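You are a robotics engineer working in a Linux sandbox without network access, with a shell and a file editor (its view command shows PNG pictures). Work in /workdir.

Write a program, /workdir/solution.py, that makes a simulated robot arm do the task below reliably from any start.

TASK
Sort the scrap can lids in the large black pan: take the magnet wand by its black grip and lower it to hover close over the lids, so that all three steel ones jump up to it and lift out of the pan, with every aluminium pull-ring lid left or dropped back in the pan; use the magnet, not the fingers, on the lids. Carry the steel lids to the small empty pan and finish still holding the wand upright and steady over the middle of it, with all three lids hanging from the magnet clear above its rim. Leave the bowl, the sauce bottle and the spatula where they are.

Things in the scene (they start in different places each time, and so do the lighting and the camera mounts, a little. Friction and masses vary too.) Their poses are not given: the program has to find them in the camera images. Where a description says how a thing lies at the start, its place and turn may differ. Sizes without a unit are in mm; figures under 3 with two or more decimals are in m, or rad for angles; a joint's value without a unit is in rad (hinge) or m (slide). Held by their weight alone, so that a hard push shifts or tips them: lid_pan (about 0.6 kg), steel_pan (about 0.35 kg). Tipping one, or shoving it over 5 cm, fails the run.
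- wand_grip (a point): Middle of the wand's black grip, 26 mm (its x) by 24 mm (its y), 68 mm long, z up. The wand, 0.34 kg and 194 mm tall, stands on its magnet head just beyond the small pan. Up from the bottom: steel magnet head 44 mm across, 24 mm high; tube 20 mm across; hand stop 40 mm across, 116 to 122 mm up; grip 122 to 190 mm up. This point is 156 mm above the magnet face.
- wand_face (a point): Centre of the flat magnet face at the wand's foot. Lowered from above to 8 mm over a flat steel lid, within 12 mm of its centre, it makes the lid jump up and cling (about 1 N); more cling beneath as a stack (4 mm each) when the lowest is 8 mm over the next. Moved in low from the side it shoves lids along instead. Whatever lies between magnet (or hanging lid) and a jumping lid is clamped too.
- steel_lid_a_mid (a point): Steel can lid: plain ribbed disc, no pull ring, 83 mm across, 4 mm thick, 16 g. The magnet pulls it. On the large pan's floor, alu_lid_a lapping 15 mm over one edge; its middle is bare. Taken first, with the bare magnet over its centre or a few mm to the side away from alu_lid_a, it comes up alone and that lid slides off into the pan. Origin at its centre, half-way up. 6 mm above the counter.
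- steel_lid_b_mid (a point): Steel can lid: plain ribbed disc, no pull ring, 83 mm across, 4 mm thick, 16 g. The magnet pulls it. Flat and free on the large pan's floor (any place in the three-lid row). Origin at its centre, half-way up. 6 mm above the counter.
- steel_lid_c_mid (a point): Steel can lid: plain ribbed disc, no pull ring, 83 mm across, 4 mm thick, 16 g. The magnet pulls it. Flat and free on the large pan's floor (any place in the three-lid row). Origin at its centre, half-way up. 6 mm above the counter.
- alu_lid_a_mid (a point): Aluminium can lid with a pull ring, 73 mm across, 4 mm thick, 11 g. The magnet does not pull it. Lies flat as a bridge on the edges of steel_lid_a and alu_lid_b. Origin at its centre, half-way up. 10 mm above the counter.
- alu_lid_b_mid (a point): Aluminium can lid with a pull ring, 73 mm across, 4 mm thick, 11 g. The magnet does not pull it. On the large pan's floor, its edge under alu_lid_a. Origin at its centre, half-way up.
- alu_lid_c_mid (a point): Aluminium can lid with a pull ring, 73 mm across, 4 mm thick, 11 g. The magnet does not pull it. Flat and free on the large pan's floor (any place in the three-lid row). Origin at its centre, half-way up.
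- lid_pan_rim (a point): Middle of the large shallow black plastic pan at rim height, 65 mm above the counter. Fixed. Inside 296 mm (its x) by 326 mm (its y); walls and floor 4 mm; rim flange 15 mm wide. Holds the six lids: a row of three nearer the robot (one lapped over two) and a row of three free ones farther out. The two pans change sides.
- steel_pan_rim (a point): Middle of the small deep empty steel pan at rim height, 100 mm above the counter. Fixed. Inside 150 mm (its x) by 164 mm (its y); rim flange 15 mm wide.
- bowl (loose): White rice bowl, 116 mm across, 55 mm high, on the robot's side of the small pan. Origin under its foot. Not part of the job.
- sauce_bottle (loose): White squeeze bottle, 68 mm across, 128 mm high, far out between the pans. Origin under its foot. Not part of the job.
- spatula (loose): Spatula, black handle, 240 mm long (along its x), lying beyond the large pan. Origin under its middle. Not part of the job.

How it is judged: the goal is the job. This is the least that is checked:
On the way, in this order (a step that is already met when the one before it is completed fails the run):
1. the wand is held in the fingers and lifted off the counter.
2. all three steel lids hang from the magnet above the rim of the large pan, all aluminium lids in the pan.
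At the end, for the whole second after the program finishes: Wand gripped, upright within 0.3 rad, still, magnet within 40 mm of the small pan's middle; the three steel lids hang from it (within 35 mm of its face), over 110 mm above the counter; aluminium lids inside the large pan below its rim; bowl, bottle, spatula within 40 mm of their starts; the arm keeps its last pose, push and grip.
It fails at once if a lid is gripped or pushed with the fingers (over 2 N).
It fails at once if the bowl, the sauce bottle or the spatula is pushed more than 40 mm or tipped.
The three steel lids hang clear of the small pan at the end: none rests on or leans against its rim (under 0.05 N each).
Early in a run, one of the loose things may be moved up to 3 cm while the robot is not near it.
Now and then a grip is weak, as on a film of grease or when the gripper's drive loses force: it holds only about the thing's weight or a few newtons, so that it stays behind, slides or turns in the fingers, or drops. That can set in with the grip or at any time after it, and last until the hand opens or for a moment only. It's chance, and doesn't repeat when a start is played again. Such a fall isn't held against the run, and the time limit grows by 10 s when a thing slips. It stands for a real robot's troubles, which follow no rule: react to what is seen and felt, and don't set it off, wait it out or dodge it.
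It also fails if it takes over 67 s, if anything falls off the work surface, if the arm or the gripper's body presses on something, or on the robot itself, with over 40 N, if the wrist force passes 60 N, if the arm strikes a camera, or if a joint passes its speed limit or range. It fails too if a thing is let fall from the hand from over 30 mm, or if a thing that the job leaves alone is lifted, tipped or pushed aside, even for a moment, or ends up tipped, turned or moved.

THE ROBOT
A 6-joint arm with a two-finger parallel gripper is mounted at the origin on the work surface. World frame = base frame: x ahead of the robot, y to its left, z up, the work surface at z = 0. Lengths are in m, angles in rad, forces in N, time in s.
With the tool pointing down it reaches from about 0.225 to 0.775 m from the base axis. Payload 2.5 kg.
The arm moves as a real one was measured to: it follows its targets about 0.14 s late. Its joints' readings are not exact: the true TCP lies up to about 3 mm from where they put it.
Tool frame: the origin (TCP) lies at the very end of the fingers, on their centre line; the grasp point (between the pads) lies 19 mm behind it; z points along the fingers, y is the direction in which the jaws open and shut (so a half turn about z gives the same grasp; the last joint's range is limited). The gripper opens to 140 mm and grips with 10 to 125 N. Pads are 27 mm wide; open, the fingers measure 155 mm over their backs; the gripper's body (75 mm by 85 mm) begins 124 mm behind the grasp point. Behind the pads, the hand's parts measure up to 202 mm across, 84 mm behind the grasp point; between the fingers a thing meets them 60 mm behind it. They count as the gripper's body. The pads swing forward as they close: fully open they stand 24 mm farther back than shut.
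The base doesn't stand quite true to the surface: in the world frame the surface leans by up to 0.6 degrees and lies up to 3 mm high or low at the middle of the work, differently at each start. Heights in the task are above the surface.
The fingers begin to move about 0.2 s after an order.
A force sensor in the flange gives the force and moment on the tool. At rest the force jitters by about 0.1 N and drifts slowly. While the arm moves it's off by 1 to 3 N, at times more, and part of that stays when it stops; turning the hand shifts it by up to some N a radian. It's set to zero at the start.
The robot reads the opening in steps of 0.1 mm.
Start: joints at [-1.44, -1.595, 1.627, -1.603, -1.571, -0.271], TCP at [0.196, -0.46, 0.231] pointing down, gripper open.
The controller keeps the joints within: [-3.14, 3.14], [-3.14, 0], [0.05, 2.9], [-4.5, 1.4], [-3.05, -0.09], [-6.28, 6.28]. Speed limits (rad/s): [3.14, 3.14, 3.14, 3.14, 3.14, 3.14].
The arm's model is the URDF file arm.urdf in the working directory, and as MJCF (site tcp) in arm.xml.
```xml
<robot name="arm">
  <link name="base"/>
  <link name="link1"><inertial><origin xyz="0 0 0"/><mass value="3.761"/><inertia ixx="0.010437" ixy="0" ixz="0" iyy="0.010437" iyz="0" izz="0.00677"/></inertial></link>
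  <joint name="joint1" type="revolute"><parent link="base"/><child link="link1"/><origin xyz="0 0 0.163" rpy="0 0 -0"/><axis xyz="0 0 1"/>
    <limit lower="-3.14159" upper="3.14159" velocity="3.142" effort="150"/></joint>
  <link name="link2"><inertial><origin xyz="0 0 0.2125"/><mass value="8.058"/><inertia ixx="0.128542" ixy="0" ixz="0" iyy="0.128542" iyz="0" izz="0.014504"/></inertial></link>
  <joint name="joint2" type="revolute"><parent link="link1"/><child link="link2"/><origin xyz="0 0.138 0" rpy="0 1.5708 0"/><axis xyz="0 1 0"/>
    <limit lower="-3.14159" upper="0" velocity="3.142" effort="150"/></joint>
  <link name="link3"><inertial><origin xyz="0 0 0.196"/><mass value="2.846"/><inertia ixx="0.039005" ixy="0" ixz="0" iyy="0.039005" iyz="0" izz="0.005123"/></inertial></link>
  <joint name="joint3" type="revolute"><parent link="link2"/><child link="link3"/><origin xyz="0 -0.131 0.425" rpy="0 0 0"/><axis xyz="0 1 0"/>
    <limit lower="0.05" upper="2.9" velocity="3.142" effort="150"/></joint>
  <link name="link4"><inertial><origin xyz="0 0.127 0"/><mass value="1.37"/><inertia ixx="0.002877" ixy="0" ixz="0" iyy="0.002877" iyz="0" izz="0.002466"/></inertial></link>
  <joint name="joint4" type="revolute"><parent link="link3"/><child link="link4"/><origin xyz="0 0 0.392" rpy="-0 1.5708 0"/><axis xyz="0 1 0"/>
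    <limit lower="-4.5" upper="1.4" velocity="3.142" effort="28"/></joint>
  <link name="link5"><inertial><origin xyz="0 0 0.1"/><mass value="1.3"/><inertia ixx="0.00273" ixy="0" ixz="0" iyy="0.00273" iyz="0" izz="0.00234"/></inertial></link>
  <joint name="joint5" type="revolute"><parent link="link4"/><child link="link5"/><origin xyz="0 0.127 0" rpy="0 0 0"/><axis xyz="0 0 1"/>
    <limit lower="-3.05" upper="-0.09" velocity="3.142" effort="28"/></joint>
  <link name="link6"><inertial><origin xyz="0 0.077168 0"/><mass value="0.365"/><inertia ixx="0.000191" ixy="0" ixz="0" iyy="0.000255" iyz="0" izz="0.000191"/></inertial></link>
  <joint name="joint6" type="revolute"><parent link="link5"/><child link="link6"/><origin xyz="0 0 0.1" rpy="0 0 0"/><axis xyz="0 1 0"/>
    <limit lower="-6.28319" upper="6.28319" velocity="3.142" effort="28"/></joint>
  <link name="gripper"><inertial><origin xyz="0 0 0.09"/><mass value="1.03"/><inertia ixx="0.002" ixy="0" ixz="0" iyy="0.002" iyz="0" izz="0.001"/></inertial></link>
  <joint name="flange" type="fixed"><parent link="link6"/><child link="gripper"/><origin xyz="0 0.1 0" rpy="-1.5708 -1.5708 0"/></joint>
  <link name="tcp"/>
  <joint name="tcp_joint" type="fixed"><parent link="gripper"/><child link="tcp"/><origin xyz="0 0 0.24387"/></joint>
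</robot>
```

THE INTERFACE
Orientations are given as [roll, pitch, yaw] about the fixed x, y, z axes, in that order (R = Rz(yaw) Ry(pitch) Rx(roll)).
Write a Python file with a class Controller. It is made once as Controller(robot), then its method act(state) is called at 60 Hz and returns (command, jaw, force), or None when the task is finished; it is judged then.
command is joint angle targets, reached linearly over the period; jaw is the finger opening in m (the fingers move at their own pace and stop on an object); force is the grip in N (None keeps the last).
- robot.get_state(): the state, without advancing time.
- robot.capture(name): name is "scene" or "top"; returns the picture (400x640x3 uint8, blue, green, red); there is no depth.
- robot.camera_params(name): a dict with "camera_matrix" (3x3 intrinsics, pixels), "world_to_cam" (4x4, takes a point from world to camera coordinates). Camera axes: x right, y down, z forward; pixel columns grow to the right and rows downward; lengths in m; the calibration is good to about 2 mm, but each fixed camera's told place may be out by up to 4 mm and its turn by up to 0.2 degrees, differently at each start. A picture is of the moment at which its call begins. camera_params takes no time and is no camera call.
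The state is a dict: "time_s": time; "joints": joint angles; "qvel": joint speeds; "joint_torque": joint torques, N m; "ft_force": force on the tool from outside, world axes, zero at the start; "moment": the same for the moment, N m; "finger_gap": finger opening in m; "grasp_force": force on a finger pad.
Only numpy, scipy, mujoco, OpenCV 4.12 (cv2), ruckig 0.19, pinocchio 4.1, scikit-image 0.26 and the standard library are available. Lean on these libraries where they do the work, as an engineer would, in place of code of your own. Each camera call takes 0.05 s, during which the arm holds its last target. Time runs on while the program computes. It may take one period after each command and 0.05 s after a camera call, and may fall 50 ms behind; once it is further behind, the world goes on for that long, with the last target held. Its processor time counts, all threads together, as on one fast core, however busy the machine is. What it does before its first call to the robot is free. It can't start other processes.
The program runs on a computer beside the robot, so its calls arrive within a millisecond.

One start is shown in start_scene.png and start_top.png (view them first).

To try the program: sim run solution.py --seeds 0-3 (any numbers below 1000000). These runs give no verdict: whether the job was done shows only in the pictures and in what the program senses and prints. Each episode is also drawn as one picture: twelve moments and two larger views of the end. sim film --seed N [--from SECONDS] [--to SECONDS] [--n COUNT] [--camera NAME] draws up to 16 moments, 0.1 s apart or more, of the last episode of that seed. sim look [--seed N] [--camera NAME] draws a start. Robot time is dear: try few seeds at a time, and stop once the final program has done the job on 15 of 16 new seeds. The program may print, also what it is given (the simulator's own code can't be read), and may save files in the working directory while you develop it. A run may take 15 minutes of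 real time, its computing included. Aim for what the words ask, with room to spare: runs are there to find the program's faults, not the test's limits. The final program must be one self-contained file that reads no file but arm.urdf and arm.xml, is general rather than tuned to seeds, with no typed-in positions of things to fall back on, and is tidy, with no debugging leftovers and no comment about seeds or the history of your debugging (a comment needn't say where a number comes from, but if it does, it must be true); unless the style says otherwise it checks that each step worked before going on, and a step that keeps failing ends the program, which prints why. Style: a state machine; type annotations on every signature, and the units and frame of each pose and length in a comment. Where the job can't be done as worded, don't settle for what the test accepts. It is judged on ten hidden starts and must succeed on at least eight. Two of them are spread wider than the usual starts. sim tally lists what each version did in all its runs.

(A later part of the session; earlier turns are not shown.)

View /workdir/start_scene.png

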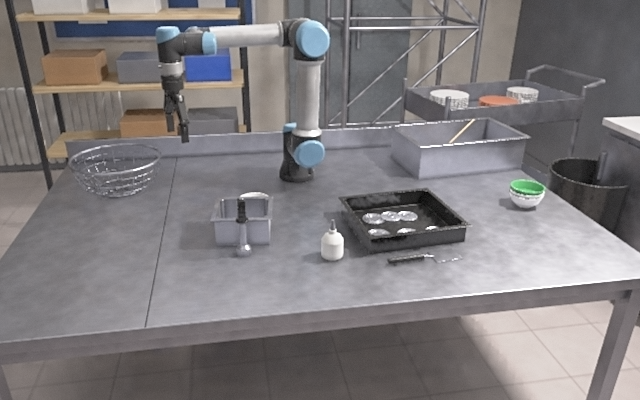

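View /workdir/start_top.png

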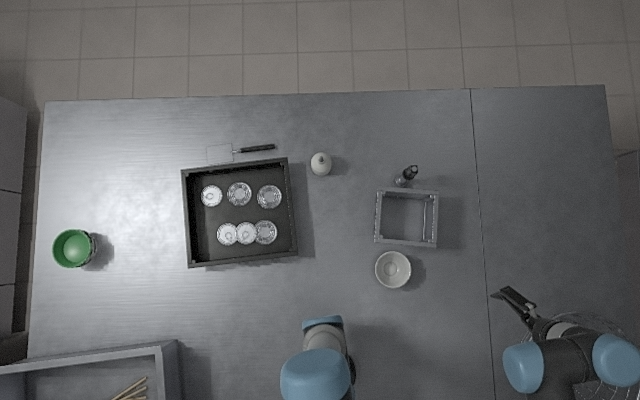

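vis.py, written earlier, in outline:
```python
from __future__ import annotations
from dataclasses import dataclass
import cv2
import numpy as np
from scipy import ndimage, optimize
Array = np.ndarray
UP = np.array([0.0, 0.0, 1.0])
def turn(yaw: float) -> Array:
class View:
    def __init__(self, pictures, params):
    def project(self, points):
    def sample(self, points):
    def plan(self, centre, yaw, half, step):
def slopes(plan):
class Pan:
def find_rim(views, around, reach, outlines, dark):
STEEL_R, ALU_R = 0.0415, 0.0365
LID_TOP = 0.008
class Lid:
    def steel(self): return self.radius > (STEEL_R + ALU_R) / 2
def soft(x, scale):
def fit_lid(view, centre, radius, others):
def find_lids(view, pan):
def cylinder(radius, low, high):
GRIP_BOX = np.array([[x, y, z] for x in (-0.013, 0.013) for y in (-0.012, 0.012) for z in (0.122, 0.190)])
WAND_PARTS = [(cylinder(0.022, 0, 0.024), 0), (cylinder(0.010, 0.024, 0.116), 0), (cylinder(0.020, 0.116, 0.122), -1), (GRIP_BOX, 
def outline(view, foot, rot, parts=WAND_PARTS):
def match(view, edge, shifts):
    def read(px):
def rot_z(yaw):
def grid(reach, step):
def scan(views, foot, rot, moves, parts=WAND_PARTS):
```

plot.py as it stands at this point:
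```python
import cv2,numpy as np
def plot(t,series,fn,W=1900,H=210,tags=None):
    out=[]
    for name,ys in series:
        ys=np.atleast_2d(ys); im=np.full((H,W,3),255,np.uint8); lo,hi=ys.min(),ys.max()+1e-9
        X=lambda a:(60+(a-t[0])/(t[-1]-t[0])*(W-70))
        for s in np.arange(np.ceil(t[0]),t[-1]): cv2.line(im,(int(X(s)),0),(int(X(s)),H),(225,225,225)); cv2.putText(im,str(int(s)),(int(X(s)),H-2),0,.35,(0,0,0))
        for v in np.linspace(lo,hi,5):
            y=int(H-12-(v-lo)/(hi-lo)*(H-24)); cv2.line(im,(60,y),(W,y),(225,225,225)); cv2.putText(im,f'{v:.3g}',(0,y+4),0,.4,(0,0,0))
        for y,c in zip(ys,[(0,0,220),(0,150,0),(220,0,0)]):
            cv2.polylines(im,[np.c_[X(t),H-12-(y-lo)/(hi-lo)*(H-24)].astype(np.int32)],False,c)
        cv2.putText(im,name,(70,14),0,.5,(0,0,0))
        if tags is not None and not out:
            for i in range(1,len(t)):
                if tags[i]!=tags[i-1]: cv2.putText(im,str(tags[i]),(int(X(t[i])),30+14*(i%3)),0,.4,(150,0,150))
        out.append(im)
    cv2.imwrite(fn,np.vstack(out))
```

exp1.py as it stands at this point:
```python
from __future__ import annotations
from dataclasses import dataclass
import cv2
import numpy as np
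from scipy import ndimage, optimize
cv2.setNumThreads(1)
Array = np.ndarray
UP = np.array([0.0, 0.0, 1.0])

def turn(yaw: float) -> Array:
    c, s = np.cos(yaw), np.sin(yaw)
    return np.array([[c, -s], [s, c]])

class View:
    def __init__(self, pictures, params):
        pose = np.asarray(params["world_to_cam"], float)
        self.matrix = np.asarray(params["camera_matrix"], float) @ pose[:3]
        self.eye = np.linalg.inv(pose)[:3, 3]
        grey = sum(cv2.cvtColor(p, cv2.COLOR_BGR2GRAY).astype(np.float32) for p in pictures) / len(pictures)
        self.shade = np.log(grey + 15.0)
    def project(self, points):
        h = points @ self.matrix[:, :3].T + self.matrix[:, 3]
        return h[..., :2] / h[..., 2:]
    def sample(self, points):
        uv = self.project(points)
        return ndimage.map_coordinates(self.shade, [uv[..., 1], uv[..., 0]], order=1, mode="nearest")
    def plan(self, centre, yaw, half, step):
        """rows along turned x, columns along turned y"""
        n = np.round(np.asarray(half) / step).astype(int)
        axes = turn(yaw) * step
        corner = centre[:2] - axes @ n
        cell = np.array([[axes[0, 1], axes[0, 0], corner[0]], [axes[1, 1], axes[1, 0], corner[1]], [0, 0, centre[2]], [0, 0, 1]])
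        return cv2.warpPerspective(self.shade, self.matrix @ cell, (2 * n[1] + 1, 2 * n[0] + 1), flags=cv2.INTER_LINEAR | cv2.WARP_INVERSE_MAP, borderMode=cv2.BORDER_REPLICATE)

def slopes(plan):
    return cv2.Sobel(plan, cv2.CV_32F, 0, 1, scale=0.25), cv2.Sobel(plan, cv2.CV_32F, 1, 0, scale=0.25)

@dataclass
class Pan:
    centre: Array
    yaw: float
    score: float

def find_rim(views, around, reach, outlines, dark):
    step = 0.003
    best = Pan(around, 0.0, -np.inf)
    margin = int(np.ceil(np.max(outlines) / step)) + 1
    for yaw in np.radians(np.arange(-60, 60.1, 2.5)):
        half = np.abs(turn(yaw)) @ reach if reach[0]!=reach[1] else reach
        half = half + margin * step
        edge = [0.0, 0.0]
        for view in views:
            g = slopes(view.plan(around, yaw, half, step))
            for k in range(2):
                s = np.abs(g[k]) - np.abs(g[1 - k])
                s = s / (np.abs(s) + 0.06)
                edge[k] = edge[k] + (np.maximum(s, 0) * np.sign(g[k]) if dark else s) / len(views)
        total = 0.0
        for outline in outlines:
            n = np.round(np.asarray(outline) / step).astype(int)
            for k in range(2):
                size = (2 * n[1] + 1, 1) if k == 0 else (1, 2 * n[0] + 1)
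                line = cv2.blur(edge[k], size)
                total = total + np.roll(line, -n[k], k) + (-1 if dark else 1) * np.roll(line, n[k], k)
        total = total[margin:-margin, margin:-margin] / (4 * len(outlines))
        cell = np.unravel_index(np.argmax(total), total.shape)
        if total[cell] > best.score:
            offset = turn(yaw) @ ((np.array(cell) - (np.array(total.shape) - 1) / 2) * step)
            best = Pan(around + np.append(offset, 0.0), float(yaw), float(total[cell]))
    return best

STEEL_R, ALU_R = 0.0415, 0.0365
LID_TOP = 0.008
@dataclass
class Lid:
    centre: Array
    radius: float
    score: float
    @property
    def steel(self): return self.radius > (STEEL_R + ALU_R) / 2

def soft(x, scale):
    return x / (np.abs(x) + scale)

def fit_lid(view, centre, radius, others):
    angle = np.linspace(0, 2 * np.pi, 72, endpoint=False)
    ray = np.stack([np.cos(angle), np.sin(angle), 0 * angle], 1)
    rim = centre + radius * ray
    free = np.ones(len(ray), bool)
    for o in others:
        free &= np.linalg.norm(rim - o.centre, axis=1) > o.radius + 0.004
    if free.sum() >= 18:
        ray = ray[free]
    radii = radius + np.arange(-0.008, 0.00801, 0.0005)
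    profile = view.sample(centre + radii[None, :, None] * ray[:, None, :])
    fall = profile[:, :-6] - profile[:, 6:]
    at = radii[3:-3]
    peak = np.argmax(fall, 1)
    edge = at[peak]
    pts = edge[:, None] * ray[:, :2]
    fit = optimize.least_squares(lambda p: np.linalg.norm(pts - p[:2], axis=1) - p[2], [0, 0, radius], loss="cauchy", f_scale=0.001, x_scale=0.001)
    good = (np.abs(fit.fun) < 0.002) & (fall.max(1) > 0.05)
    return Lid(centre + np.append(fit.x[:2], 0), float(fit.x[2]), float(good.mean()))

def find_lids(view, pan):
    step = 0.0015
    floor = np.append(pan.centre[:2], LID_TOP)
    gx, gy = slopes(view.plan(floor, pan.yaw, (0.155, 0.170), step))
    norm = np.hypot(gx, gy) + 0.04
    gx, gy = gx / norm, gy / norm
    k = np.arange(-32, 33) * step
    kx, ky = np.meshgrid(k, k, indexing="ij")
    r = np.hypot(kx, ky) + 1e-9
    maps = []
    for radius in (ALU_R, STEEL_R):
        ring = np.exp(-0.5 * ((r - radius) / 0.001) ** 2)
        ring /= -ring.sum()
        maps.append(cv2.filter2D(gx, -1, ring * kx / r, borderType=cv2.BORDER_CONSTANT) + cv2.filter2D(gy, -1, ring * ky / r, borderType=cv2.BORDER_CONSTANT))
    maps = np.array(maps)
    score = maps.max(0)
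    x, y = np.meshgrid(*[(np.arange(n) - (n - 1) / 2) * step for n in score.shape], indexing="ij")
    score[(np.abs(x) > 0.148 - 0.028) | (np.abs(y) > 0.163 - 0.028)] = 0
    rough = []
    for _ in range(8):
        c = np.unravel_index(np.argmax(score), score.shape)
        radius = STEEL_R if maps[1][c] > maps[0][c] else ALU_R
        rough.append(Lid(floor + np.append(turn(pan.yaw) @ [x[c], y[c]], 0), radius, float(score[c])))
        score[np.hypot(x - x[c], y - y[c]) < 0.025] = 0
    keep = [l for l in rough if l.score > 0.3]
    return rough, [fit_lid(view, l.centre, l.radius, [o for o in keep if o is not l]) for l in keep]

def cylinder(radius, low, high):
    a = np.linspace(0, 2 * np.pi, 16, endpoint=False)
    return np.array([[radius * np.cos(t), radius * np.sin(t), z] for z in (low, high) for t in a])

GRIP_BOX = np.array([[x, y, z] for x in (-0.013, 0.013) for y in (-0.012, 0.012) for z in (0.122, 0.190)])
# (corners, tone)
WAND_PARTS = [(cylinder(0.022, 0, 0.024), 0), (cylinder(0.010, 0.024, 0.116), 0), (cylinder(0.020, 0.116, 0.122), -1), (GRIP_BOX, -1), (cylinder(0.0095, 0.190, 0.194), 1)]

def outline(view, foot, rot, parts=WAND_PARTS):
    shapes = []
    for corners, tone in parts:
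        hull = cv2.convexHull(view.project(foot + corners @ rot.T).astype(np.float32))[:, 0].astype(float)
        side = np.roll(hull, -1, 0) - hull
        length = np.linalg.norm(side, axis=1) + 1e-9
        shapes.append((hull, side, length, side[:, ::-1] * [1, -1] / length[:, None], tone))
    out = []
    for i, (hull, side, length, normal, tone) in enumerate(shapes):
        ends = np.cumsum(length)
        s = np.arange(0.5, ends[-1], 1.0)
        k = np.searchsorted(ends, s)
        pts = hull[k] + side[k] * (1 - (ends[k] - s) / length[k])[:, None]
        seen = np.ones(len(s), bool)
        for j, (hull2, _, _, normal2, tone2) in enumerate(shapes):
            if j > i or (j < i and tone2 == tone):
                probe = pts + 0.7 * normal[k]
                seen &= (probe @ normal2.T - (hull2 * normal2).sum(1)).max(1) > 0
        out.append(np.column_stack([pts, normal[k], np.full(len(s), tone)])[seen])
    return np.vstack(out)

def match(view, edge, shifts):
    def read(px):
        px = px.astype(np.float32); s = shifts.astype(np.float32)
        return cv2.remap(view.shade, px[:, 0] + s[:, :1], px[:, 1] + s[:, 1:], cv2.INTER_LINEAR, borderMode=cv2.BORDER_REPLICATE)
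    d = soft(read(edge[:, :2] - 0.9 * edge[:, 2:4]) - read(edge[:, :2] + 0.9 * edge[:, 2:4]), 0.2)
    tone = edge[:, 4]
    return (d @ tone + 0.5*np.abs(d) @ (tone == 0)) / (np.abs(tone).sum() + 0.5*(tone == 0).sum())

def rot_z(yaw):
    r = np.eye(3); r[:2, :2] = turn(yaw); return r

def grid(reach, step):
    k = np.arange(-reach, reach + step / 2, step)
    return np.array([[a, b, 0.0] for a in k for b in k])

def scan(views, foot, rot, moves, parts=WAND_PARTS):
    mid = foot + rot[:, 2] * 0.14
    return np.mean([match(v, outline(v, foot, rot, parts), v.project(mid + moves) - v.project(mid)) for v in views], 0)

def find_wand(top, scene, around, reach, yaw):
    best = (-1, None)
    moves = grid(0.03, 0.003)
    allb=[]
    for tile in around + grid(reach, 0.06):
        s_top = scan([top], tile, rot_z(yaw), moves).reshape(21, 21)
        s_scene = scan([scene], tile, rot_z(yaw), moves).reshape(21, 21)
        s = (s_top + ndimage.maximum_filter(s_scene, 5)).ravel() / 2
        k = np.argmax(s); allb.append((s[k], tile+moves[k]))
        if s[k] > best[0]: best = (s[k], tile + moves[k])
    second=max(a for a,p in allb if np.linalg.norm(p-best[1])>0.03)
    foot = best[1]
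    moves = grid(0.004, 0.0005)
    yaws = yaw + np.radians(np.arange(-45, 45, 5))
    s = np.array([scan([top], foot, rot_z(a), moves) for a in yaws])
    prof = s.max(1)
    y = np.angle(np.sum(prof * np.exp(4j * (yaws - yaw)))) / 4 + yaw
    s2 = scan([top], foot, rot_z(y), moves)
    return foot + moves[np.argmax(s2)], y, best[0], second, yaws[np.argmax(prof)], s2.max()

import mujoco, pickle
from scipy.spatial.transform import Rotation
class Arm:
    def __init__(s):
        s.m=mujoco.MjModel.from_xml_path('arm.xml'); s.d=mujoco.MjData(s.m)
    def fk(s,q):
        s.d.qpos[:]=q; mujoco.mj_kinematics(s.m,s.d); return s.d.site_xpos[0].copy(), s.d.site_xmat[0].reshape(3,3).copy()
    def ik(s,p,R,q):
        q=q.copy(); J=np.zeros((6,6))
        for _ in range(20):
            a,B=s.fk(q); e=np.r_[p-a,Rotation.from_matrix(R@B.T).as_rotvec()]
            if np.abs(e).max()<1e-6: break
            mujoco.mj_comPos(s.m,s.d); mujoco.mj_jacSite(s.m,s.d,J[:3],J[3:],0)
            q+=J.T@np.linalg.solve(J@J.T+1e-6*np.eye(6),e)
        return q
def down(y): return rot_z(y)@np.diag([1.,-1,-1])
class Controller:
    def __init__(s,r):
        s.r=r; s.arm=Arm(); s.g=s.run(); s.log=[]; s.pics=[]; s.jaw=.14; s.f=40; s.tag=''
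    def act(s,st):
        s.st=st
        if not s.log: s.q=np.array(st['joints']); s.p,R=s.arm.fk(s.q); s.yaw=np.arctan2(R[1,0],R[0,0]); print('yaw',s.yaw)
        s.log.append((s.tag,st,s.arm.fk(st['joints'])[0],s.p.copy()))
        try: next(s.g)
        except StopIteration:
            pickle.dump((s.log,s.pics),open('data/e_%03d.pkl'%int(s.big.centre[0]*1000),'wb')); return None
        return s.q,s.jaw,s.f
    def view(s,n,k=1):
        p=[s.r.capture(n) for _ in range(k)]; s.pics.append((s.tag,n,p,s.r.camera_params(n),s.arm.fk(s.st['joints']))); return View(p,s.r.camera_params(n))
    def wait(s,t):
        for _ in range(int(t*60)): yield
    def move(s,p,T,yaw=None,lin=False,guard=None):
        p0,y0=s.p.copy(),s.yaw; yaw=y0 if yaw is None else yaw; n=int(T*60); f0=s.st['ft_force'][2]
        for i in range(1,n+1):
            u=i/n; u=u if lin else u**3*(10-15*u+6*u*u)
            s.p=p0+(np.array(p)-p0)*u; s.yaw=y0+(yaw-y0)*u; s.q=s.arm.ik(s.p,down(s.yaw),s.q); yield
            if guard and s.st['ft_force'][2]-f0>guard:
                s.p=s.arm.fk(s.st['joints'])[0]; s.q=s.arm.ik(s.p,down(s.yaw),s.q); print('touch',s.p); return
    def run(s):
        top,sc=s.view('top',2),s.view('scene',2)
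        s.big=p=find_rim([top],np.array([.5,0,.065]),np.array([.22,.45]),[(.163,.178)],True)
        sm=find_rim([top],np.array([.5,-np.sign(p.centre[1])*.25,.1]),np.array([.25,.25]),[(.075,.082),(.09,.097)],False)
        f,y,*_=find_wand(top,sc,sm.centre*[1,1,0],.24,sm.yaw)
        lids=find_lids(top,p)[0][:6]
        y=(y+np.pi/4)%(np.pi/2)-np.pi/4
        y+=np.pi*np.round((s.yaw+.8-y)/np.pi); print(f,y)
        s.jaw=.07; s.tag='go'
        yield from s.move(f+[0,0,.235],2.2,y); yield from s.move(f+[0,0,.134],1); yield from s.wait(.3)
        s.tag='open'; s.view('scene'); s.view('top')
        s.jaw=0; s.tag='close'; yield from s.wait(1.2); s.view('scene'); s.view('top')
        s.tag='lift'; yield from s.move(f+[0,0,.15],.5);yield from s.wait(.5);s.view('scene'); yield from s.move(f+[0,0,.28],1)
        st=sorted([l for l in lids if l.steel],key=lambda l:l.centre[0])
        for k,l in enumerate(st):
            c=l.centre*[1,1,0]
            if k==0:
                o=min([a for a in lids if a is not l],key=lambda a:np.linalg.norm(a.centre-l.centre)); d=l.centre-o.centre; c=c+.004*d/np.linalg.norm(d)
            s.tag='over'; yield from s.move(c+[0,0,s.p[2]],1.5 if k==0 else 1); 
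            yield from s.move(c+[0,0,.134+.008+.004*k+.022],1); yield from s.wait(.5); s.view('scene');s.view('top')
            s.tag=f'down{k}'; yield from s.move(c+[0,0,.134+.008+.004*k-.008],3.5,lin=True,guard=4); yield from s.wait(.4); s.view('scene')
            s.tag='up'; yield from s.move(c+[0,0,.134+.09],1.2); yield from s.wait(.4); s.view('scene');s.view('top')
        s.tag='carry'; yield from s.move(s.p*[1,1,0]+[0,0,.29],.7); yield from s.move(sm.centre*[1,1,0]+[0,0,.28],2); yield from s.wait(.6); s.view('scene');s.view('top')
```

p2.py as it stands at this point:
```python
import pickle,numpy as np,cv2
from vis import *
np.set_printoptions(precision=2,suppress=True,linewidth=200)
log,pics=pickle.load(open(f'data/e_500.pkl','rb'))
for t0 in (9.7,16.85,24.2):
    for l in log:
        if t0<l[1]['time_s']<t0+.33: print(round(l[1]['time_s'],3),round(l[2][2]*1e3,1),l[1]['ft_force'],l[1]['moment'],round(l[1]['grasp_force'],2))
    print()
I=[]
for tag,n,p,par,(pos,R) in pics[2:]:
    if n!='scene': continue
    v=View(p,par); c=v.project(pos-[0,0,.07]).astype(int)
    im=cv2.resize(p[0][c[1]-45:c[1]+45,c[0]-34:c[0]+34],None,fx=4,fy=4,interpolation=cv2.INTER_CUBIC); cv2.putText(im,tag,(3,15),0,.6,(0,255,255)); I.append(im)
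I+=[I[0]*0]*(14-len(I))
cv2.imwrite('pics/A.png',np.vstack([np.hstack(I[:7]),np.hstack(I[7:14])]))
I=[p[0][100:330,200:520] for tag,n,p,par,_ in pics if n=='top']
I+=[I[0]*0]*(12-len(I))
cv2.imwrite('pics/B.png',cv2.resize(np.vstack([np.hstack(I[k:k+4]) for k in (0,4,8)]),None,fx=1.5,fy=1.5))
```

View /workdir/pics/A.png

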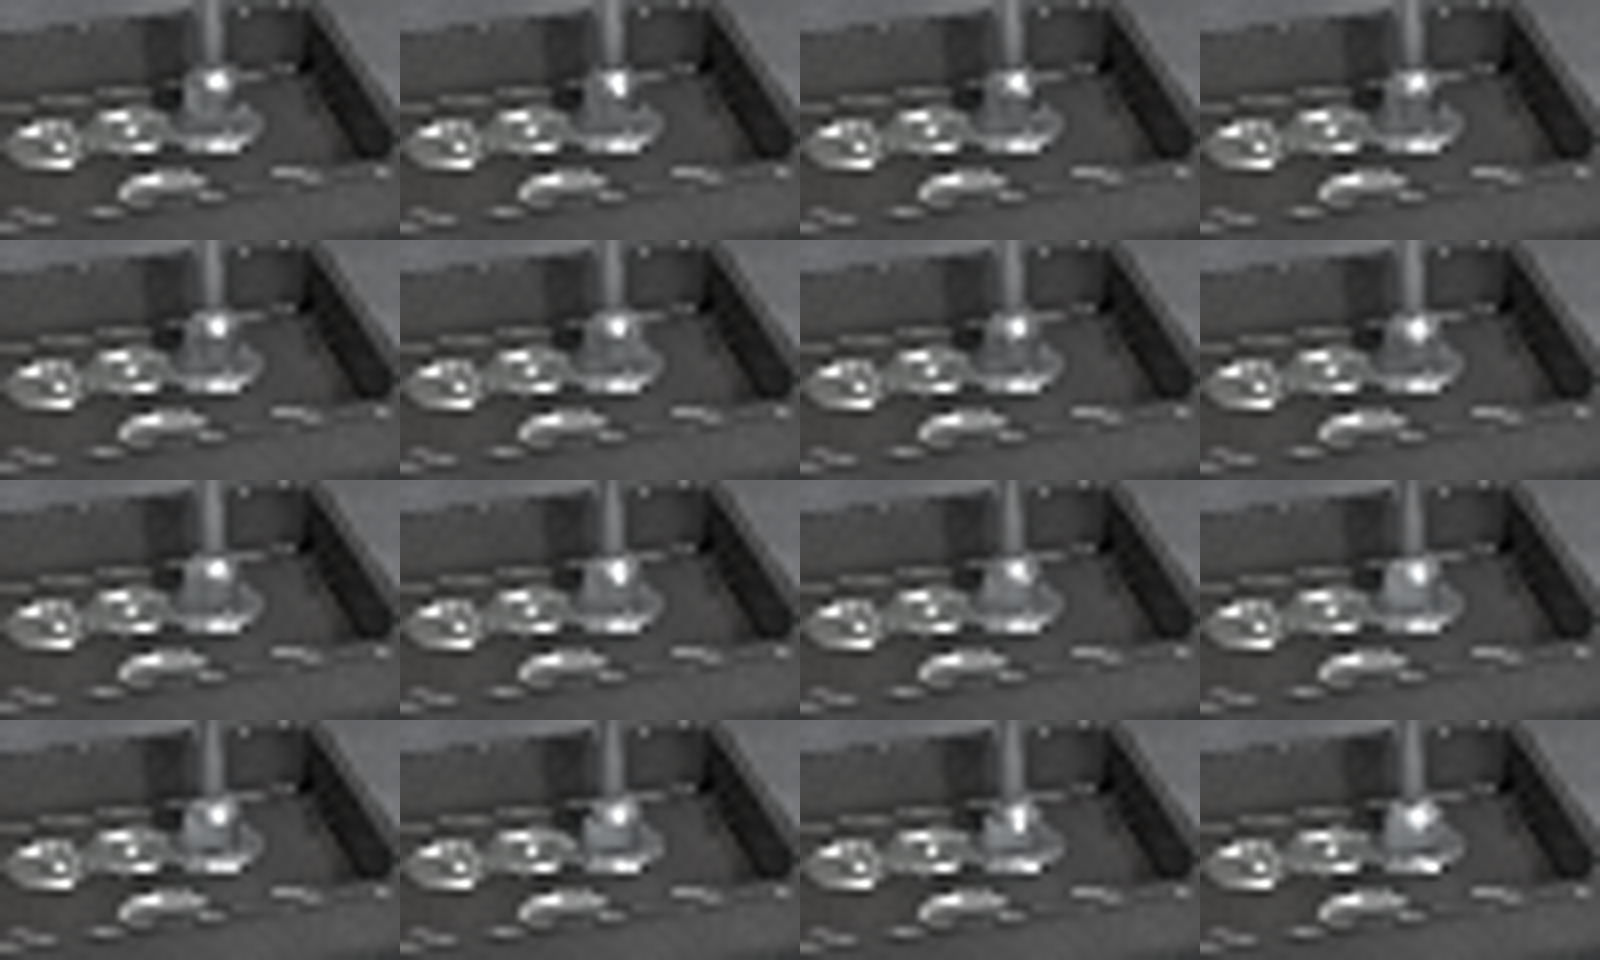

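```bash
cd /workdir; python - <<'E'
s=open('exp1.py').read()
s=s.replace("s.q=s.arm.ik(s.p,down(s.yaw),s.q); yield\n","s.q=s.arm.ik(s.p,down(s.yaw),s.q); yield\n            if guard and i%10==0: s.view('scene'); s.view('top')\n")
s=s.replace(".004*k+.022",".004*k+.018").replace("3.5,lin=True","2.6,lin=True")
open('exp2.py','w').write(s)
E
sim run exp2.py --seeds 22; ls -t data | head -1
cat > p3.py <<'E'
import pickle,numpy as np,cv2,sys
from vis import *
log,pics=pickle.load(open(sys.argv[1],'rb'))
rows=[]
for k in range(3):
  for cam in ('scene',):
    I=[];c=None
    for tag,n,p,par,(pos,R) in pics:
        if n!=cam or tag!=f'down{k}': continue
        v=View(p,par)
        if c is None: c=v.project(pos*[1,1,0]+[0,0,.015]).astype(int)
        im=cv2.resize(p[0][c[1]-16:c[1]+16,c[0]-22:c[0]+22],None,fx=6,fy=6,interpolation=cv2.INTER_CUBIC); cv2.putText(im,'%.1f'%(pos[2]*1e3),(3,15),0,.6,(0,255,255)); I.append(im)
    I+=[I[0]*0]*14
    rows+=[np.hstack(I[:7]),np.hstack(I[7:14])]
cv2.imwrite('pics/A.png',np.vstack(rows))
E
python p3.py data/$(ls -t data | head -1)
```

View /workdir/pics/A.png

```text
seed 22: ran (35.6 s, 0.62 s of it while the program computed)
  peaks (forces smoothed over 0.04 s; joint_speed as a share of its limit): {'wrist_N': 9.12, 'joint_speed': 0.67}
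  printed:
    yaw -1.1689403265787468
    [0.60564531 0.38447613 0.        ] 0.6495554527451182
    touch [ 0.42339007 -0.10583024  0.14293313]
    touch [ 0.53274779 -0.06605584  0.14678582]
    touch [ 0.57006605 -0.16201259  0.15116898]
seed 22 drawn, picture: /workdir/pics/film_17_22.png
1 run
e_498.pkl
```

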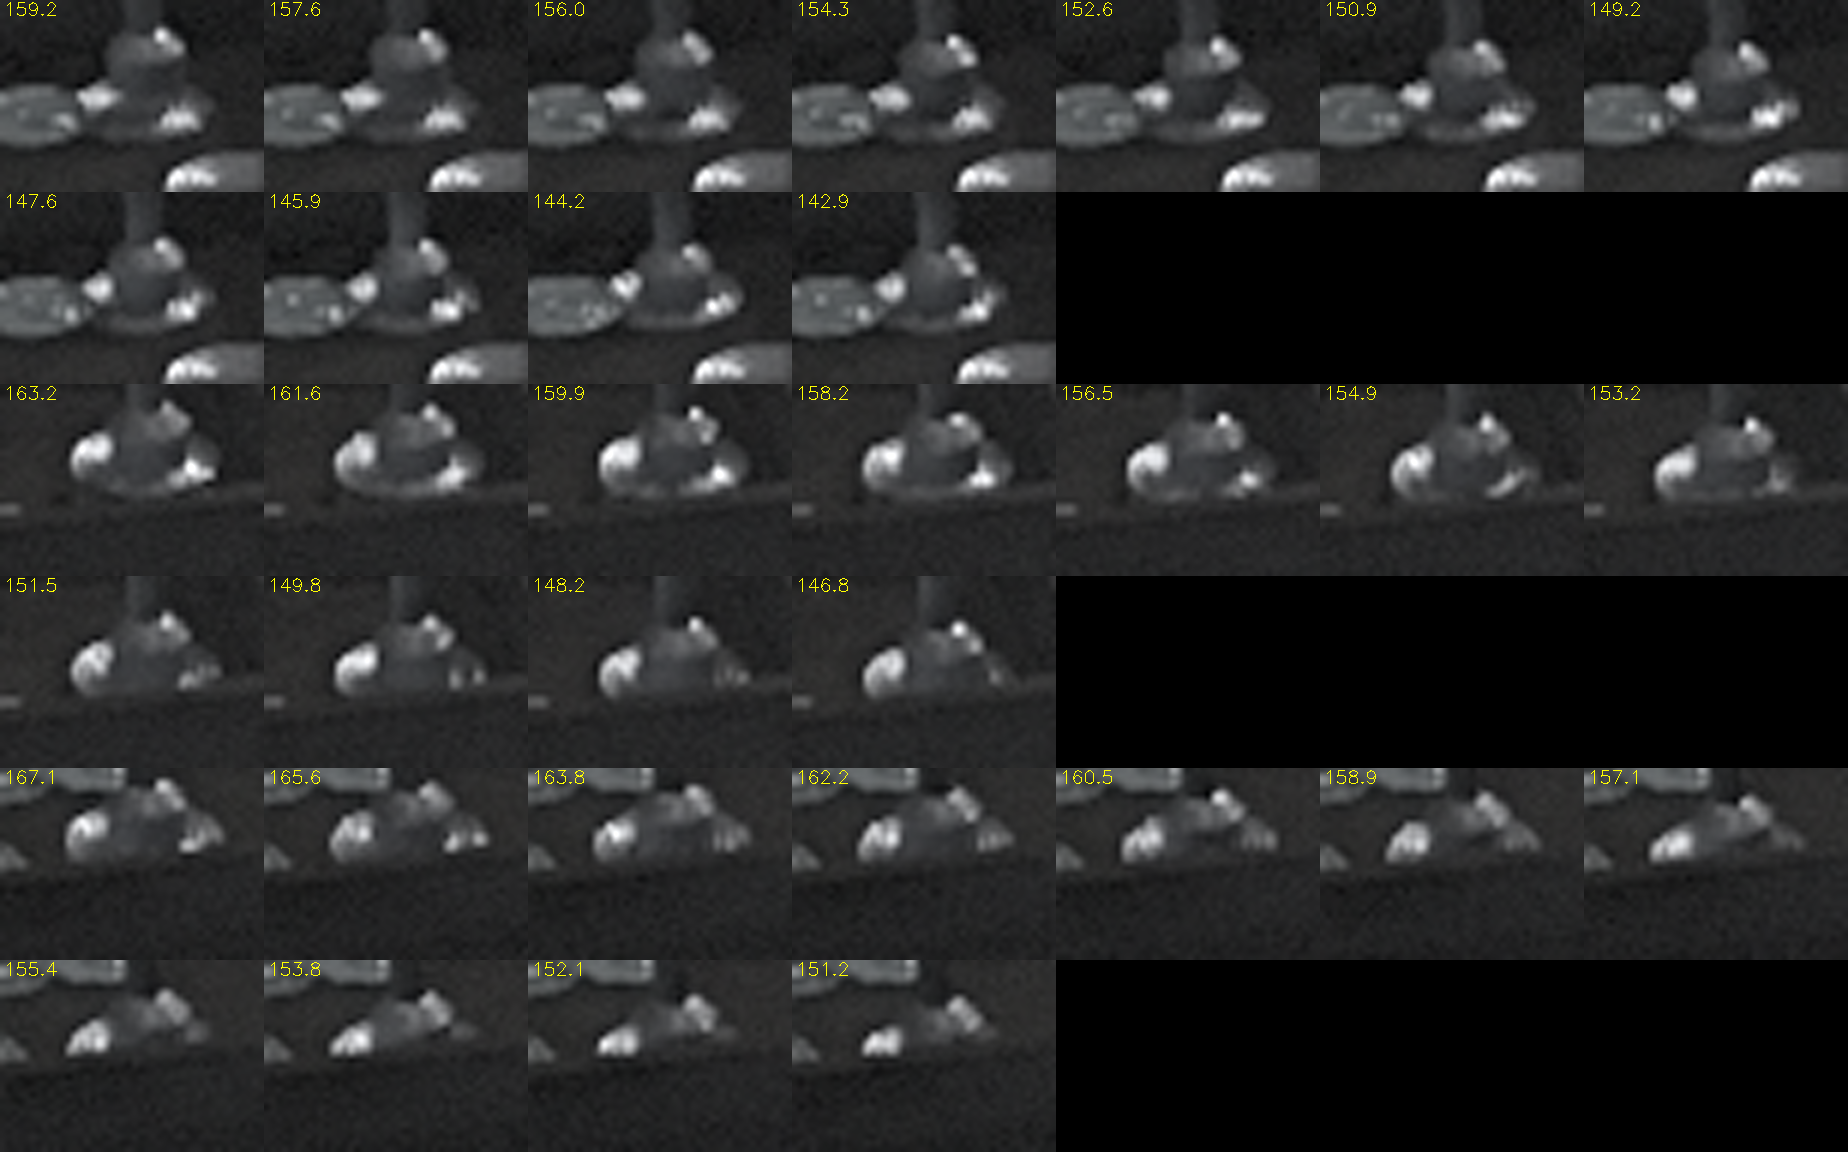

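```bash
cd /workdir; python - <<'E'
s=open('exp1.py').read()
a=s.index("            yield from s.move(c+[0,0,.134+.008+.004*k+.022]")
s=s[:a]+'''            z0=(.1436,.1475)[k]
            for gap in (.011,.008,.006,.004,.002):
                s.tag=f'down{k}'; yield from s.move(c+[0,0,z0+gap],.9); yield from s.wait(.25); s.view('scene'); yield from s.wait(.4); s.view('scene')
                yield from s.move(c+[0,0,z0+.045],.7); yield from s.wait(.2); s.view('scene')
            if k==1: return
'''
open('exp2.py','w').write(s)
E
sim run exp2.py --seeds 22; sed -i 's/for k in range(3)/for k in range(2)/; s/rows+=.*/rows+=[np.hstack(I[j:15:3]) for j in range(3)]/; s/c\[1\]-16/c[1]-22/; s/fx=6,fy=6/fx=6,fy=6/' p3.py; python p3.py data/e_498.pkl
```

View /workdir/pics/A.png

```text
seed 22: ran (37.44 s, 0.49 s of it while the program computed)
  peaks (forces smoothed over 0.04 s; joint_speed as a share of its limit): {'wrist_N': 5.25, 'joint_speed': 0.67}
  printed:
    yaw -1.1689403265787468
    [0.60564531 0.38447613 0.        ] 0.6495554527451182
seed 22 drawn, picture: /workdir/pics/film_18_22.png
1 run
```

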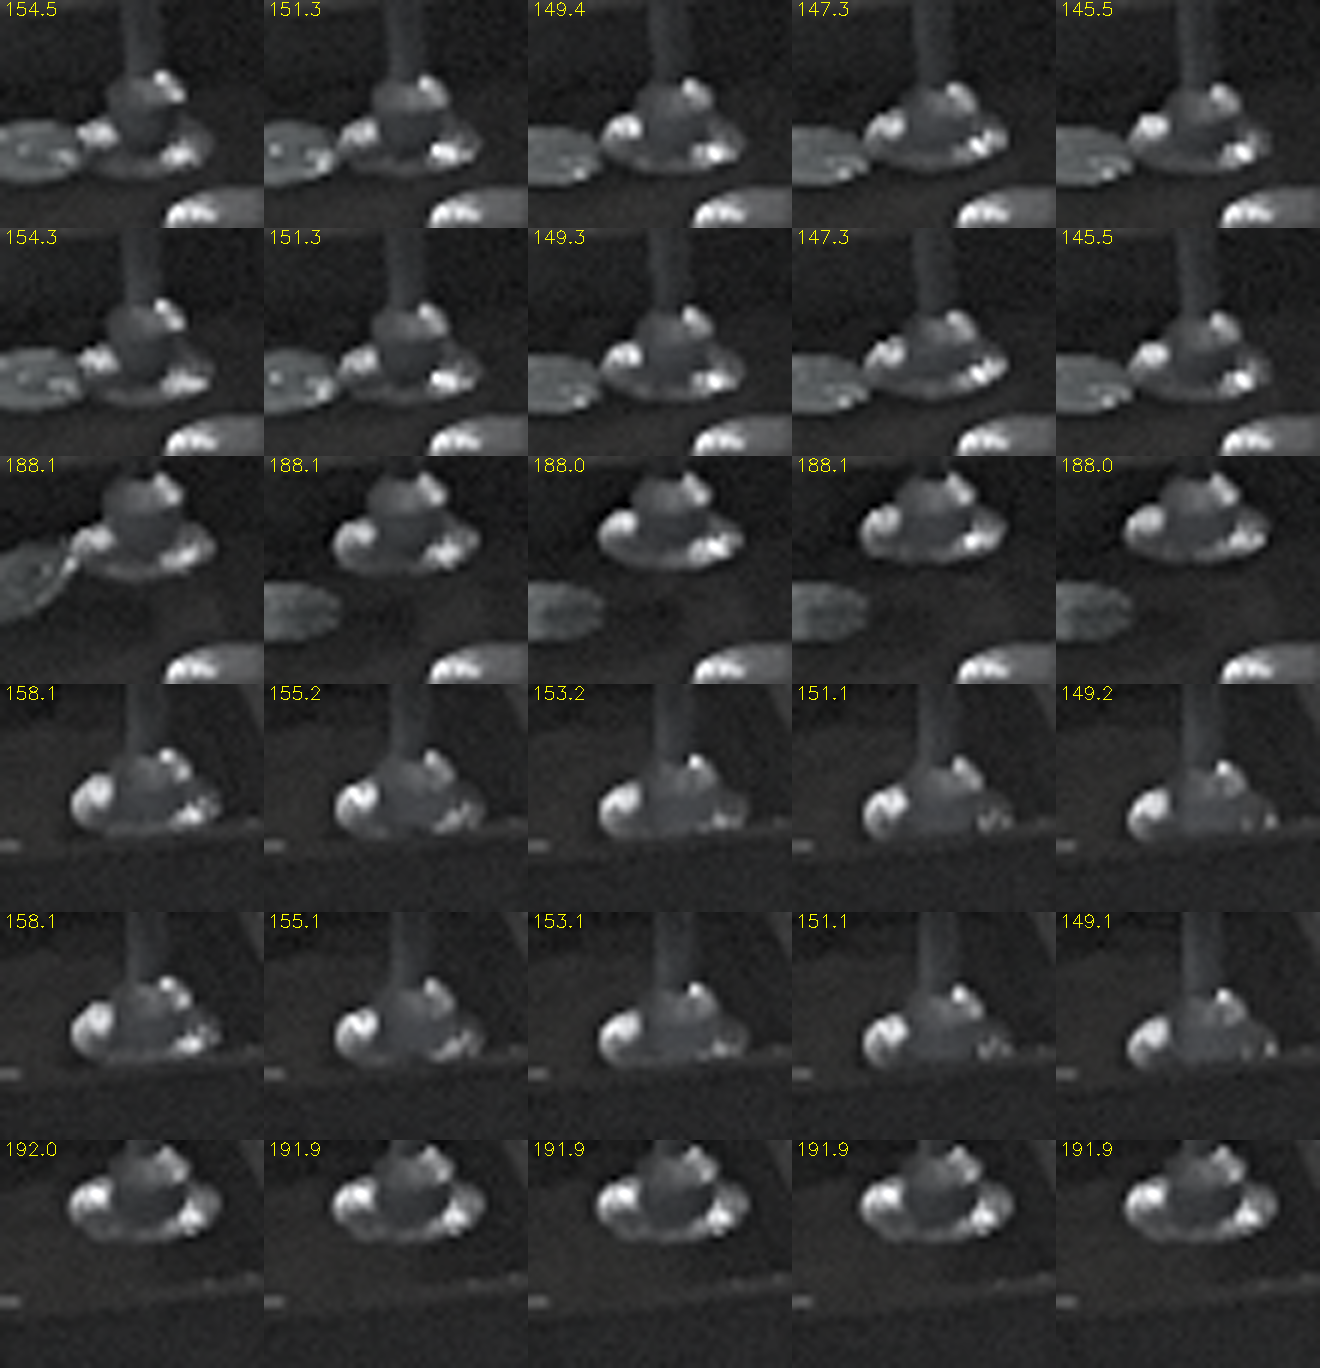

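```bash
cd /workdir; cat > p4.py <<'E'
import pickle,numpy as np,cv2,sys
from vis import *
from plot import *
log,pics=pickle.load(open('data/e_498.pkl','rb'))
P=[x for x in pics if x[0]=='down0']
I=[]
for tag,n,p,par,(pos,R) in [P[i] for i in (1,2,4,5,13,14)]:
    v=View(p,par); c=v.project(pos*[1,1,0]+[0,0,.05]).astype(int)
    g=(np.clip(p[0][c[1]-45:c[1]+25,c[0]-40:c[0]+20]/140.,0,1)**.7*255).astype(np.uint8)
    im=cv2.resize(g,None,fx=10,fy=10,interpolation=cv2.INTER_CUBIC); cv2.putText(im,'%.1f'%(pos[2]*1e3),(3,15),0,.6,(0,255,255)); I.append(im)
cv2.imwrite('pics/A.png',np.vstack([np.hstack(I[0::2]),np.hstack(I[1::2])]))
log=[l for l in log if 8<l[1]['time_s']<27]
g=lambda k:np.array([l[1][k] for l in log]); t=g('time_s')
plot(t,[('z',np.array([[l[2][2],l[3][2]] for l in log]).T),('fz',g('ft_force')[:,2]),('m',g('moment').T),('gap',g('finger_gap')),('gf',g('grasp_force'))],f'pics/B.png',tags=[l[0] for l in log])
E
python p4.py; sim film --seed 22 --camera side
```

View /workdir/pics/A.png

View /workdir/pics/B.png

```text
refused: cameras: scene, top
```

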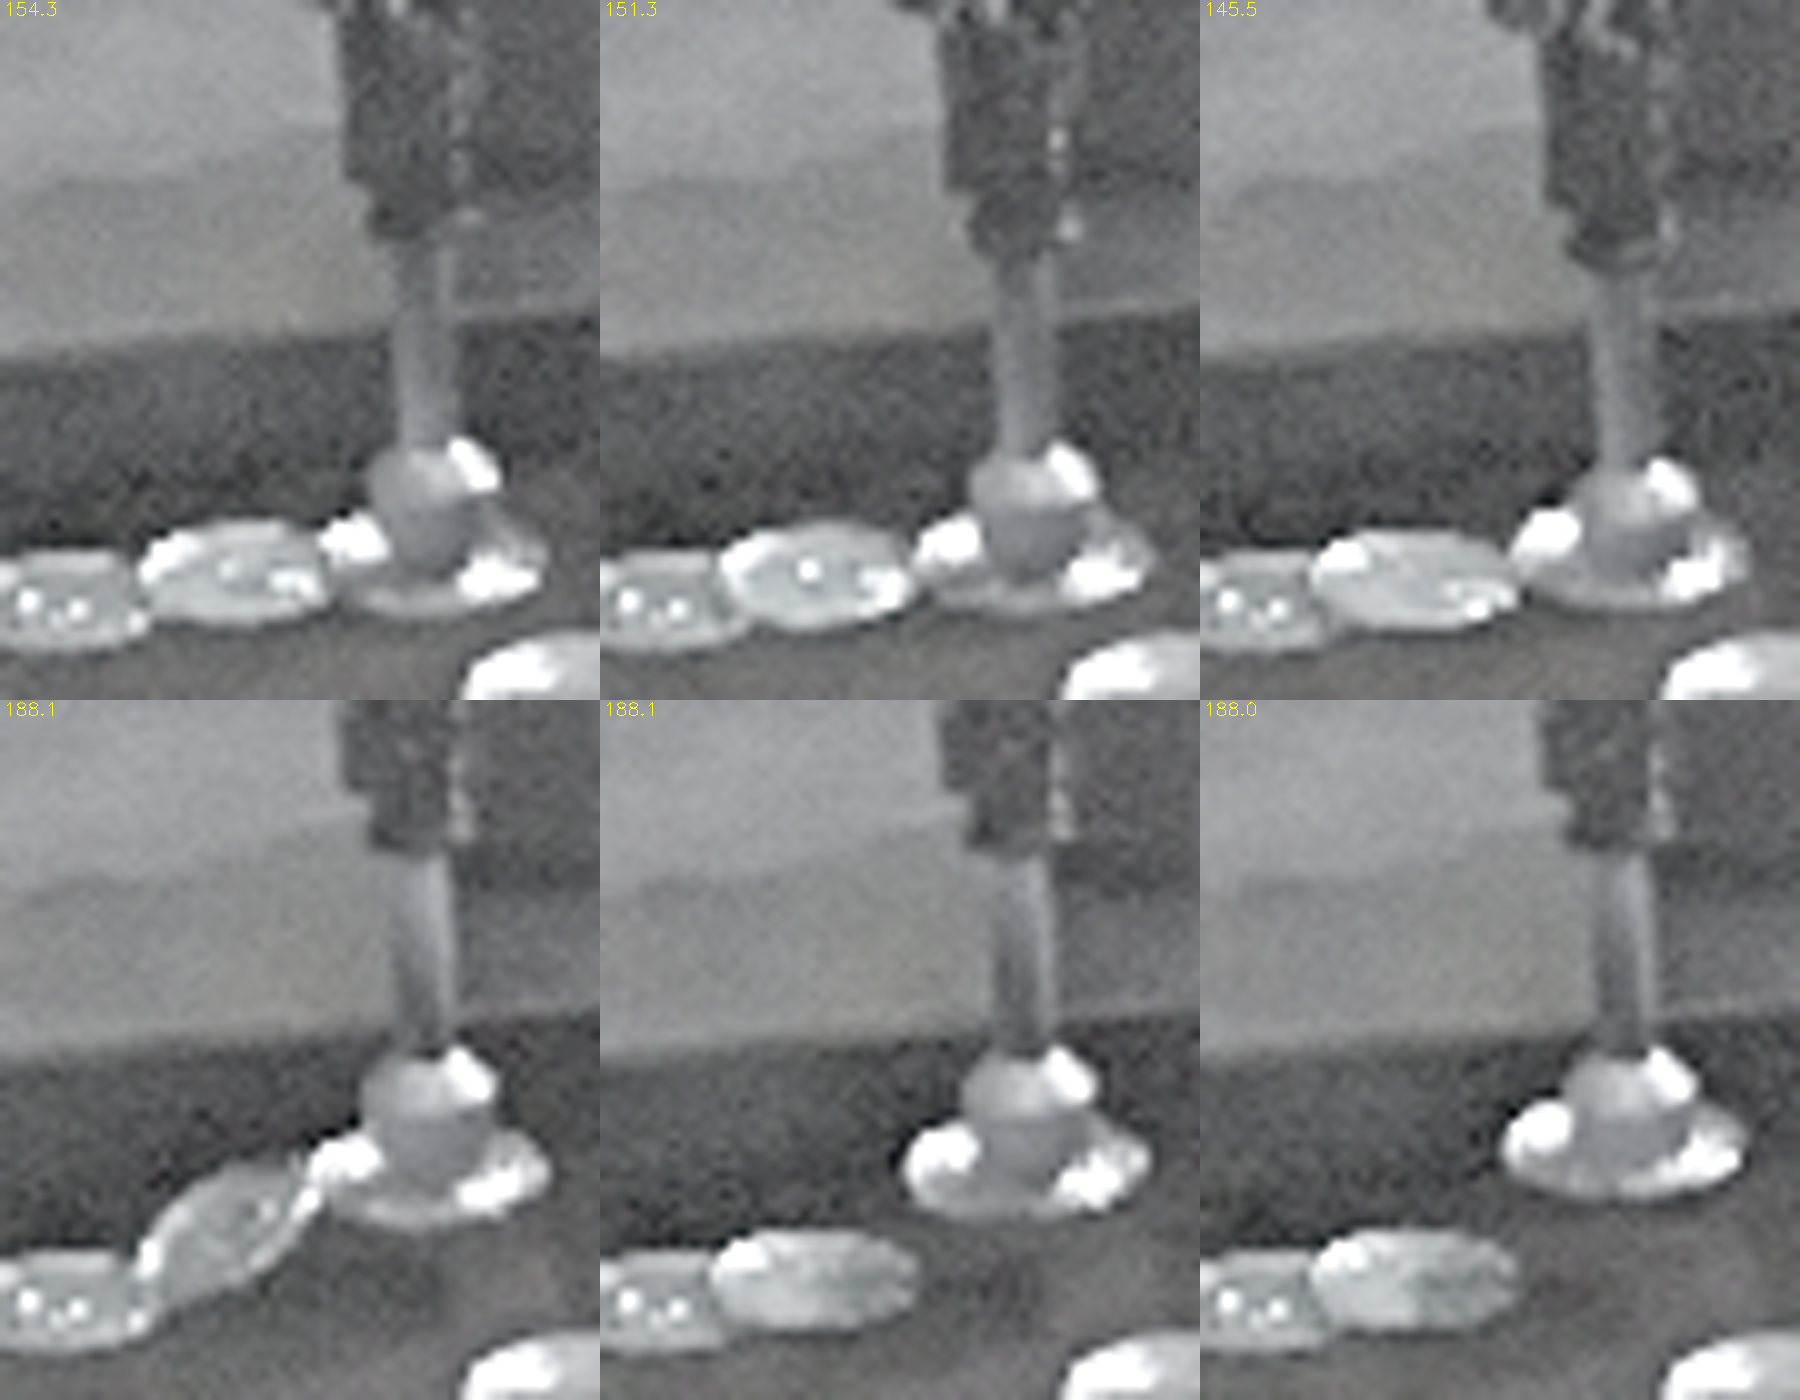

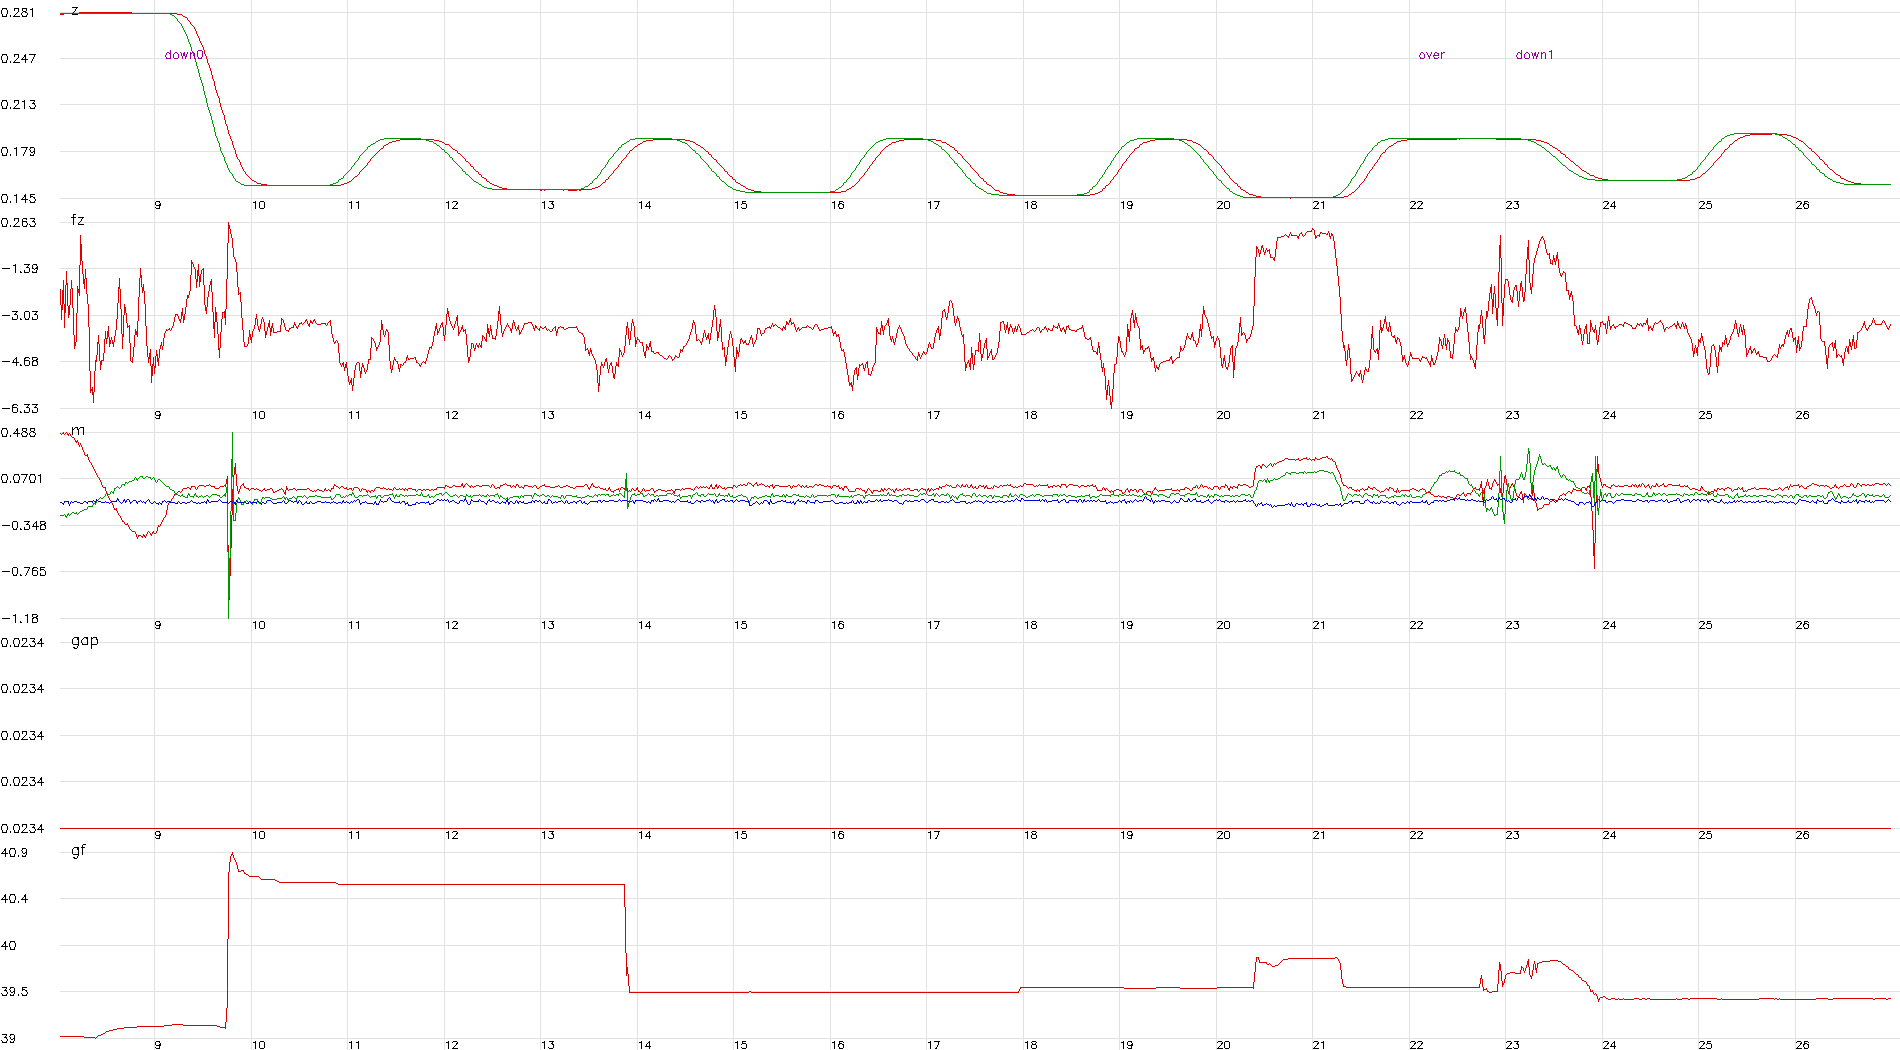

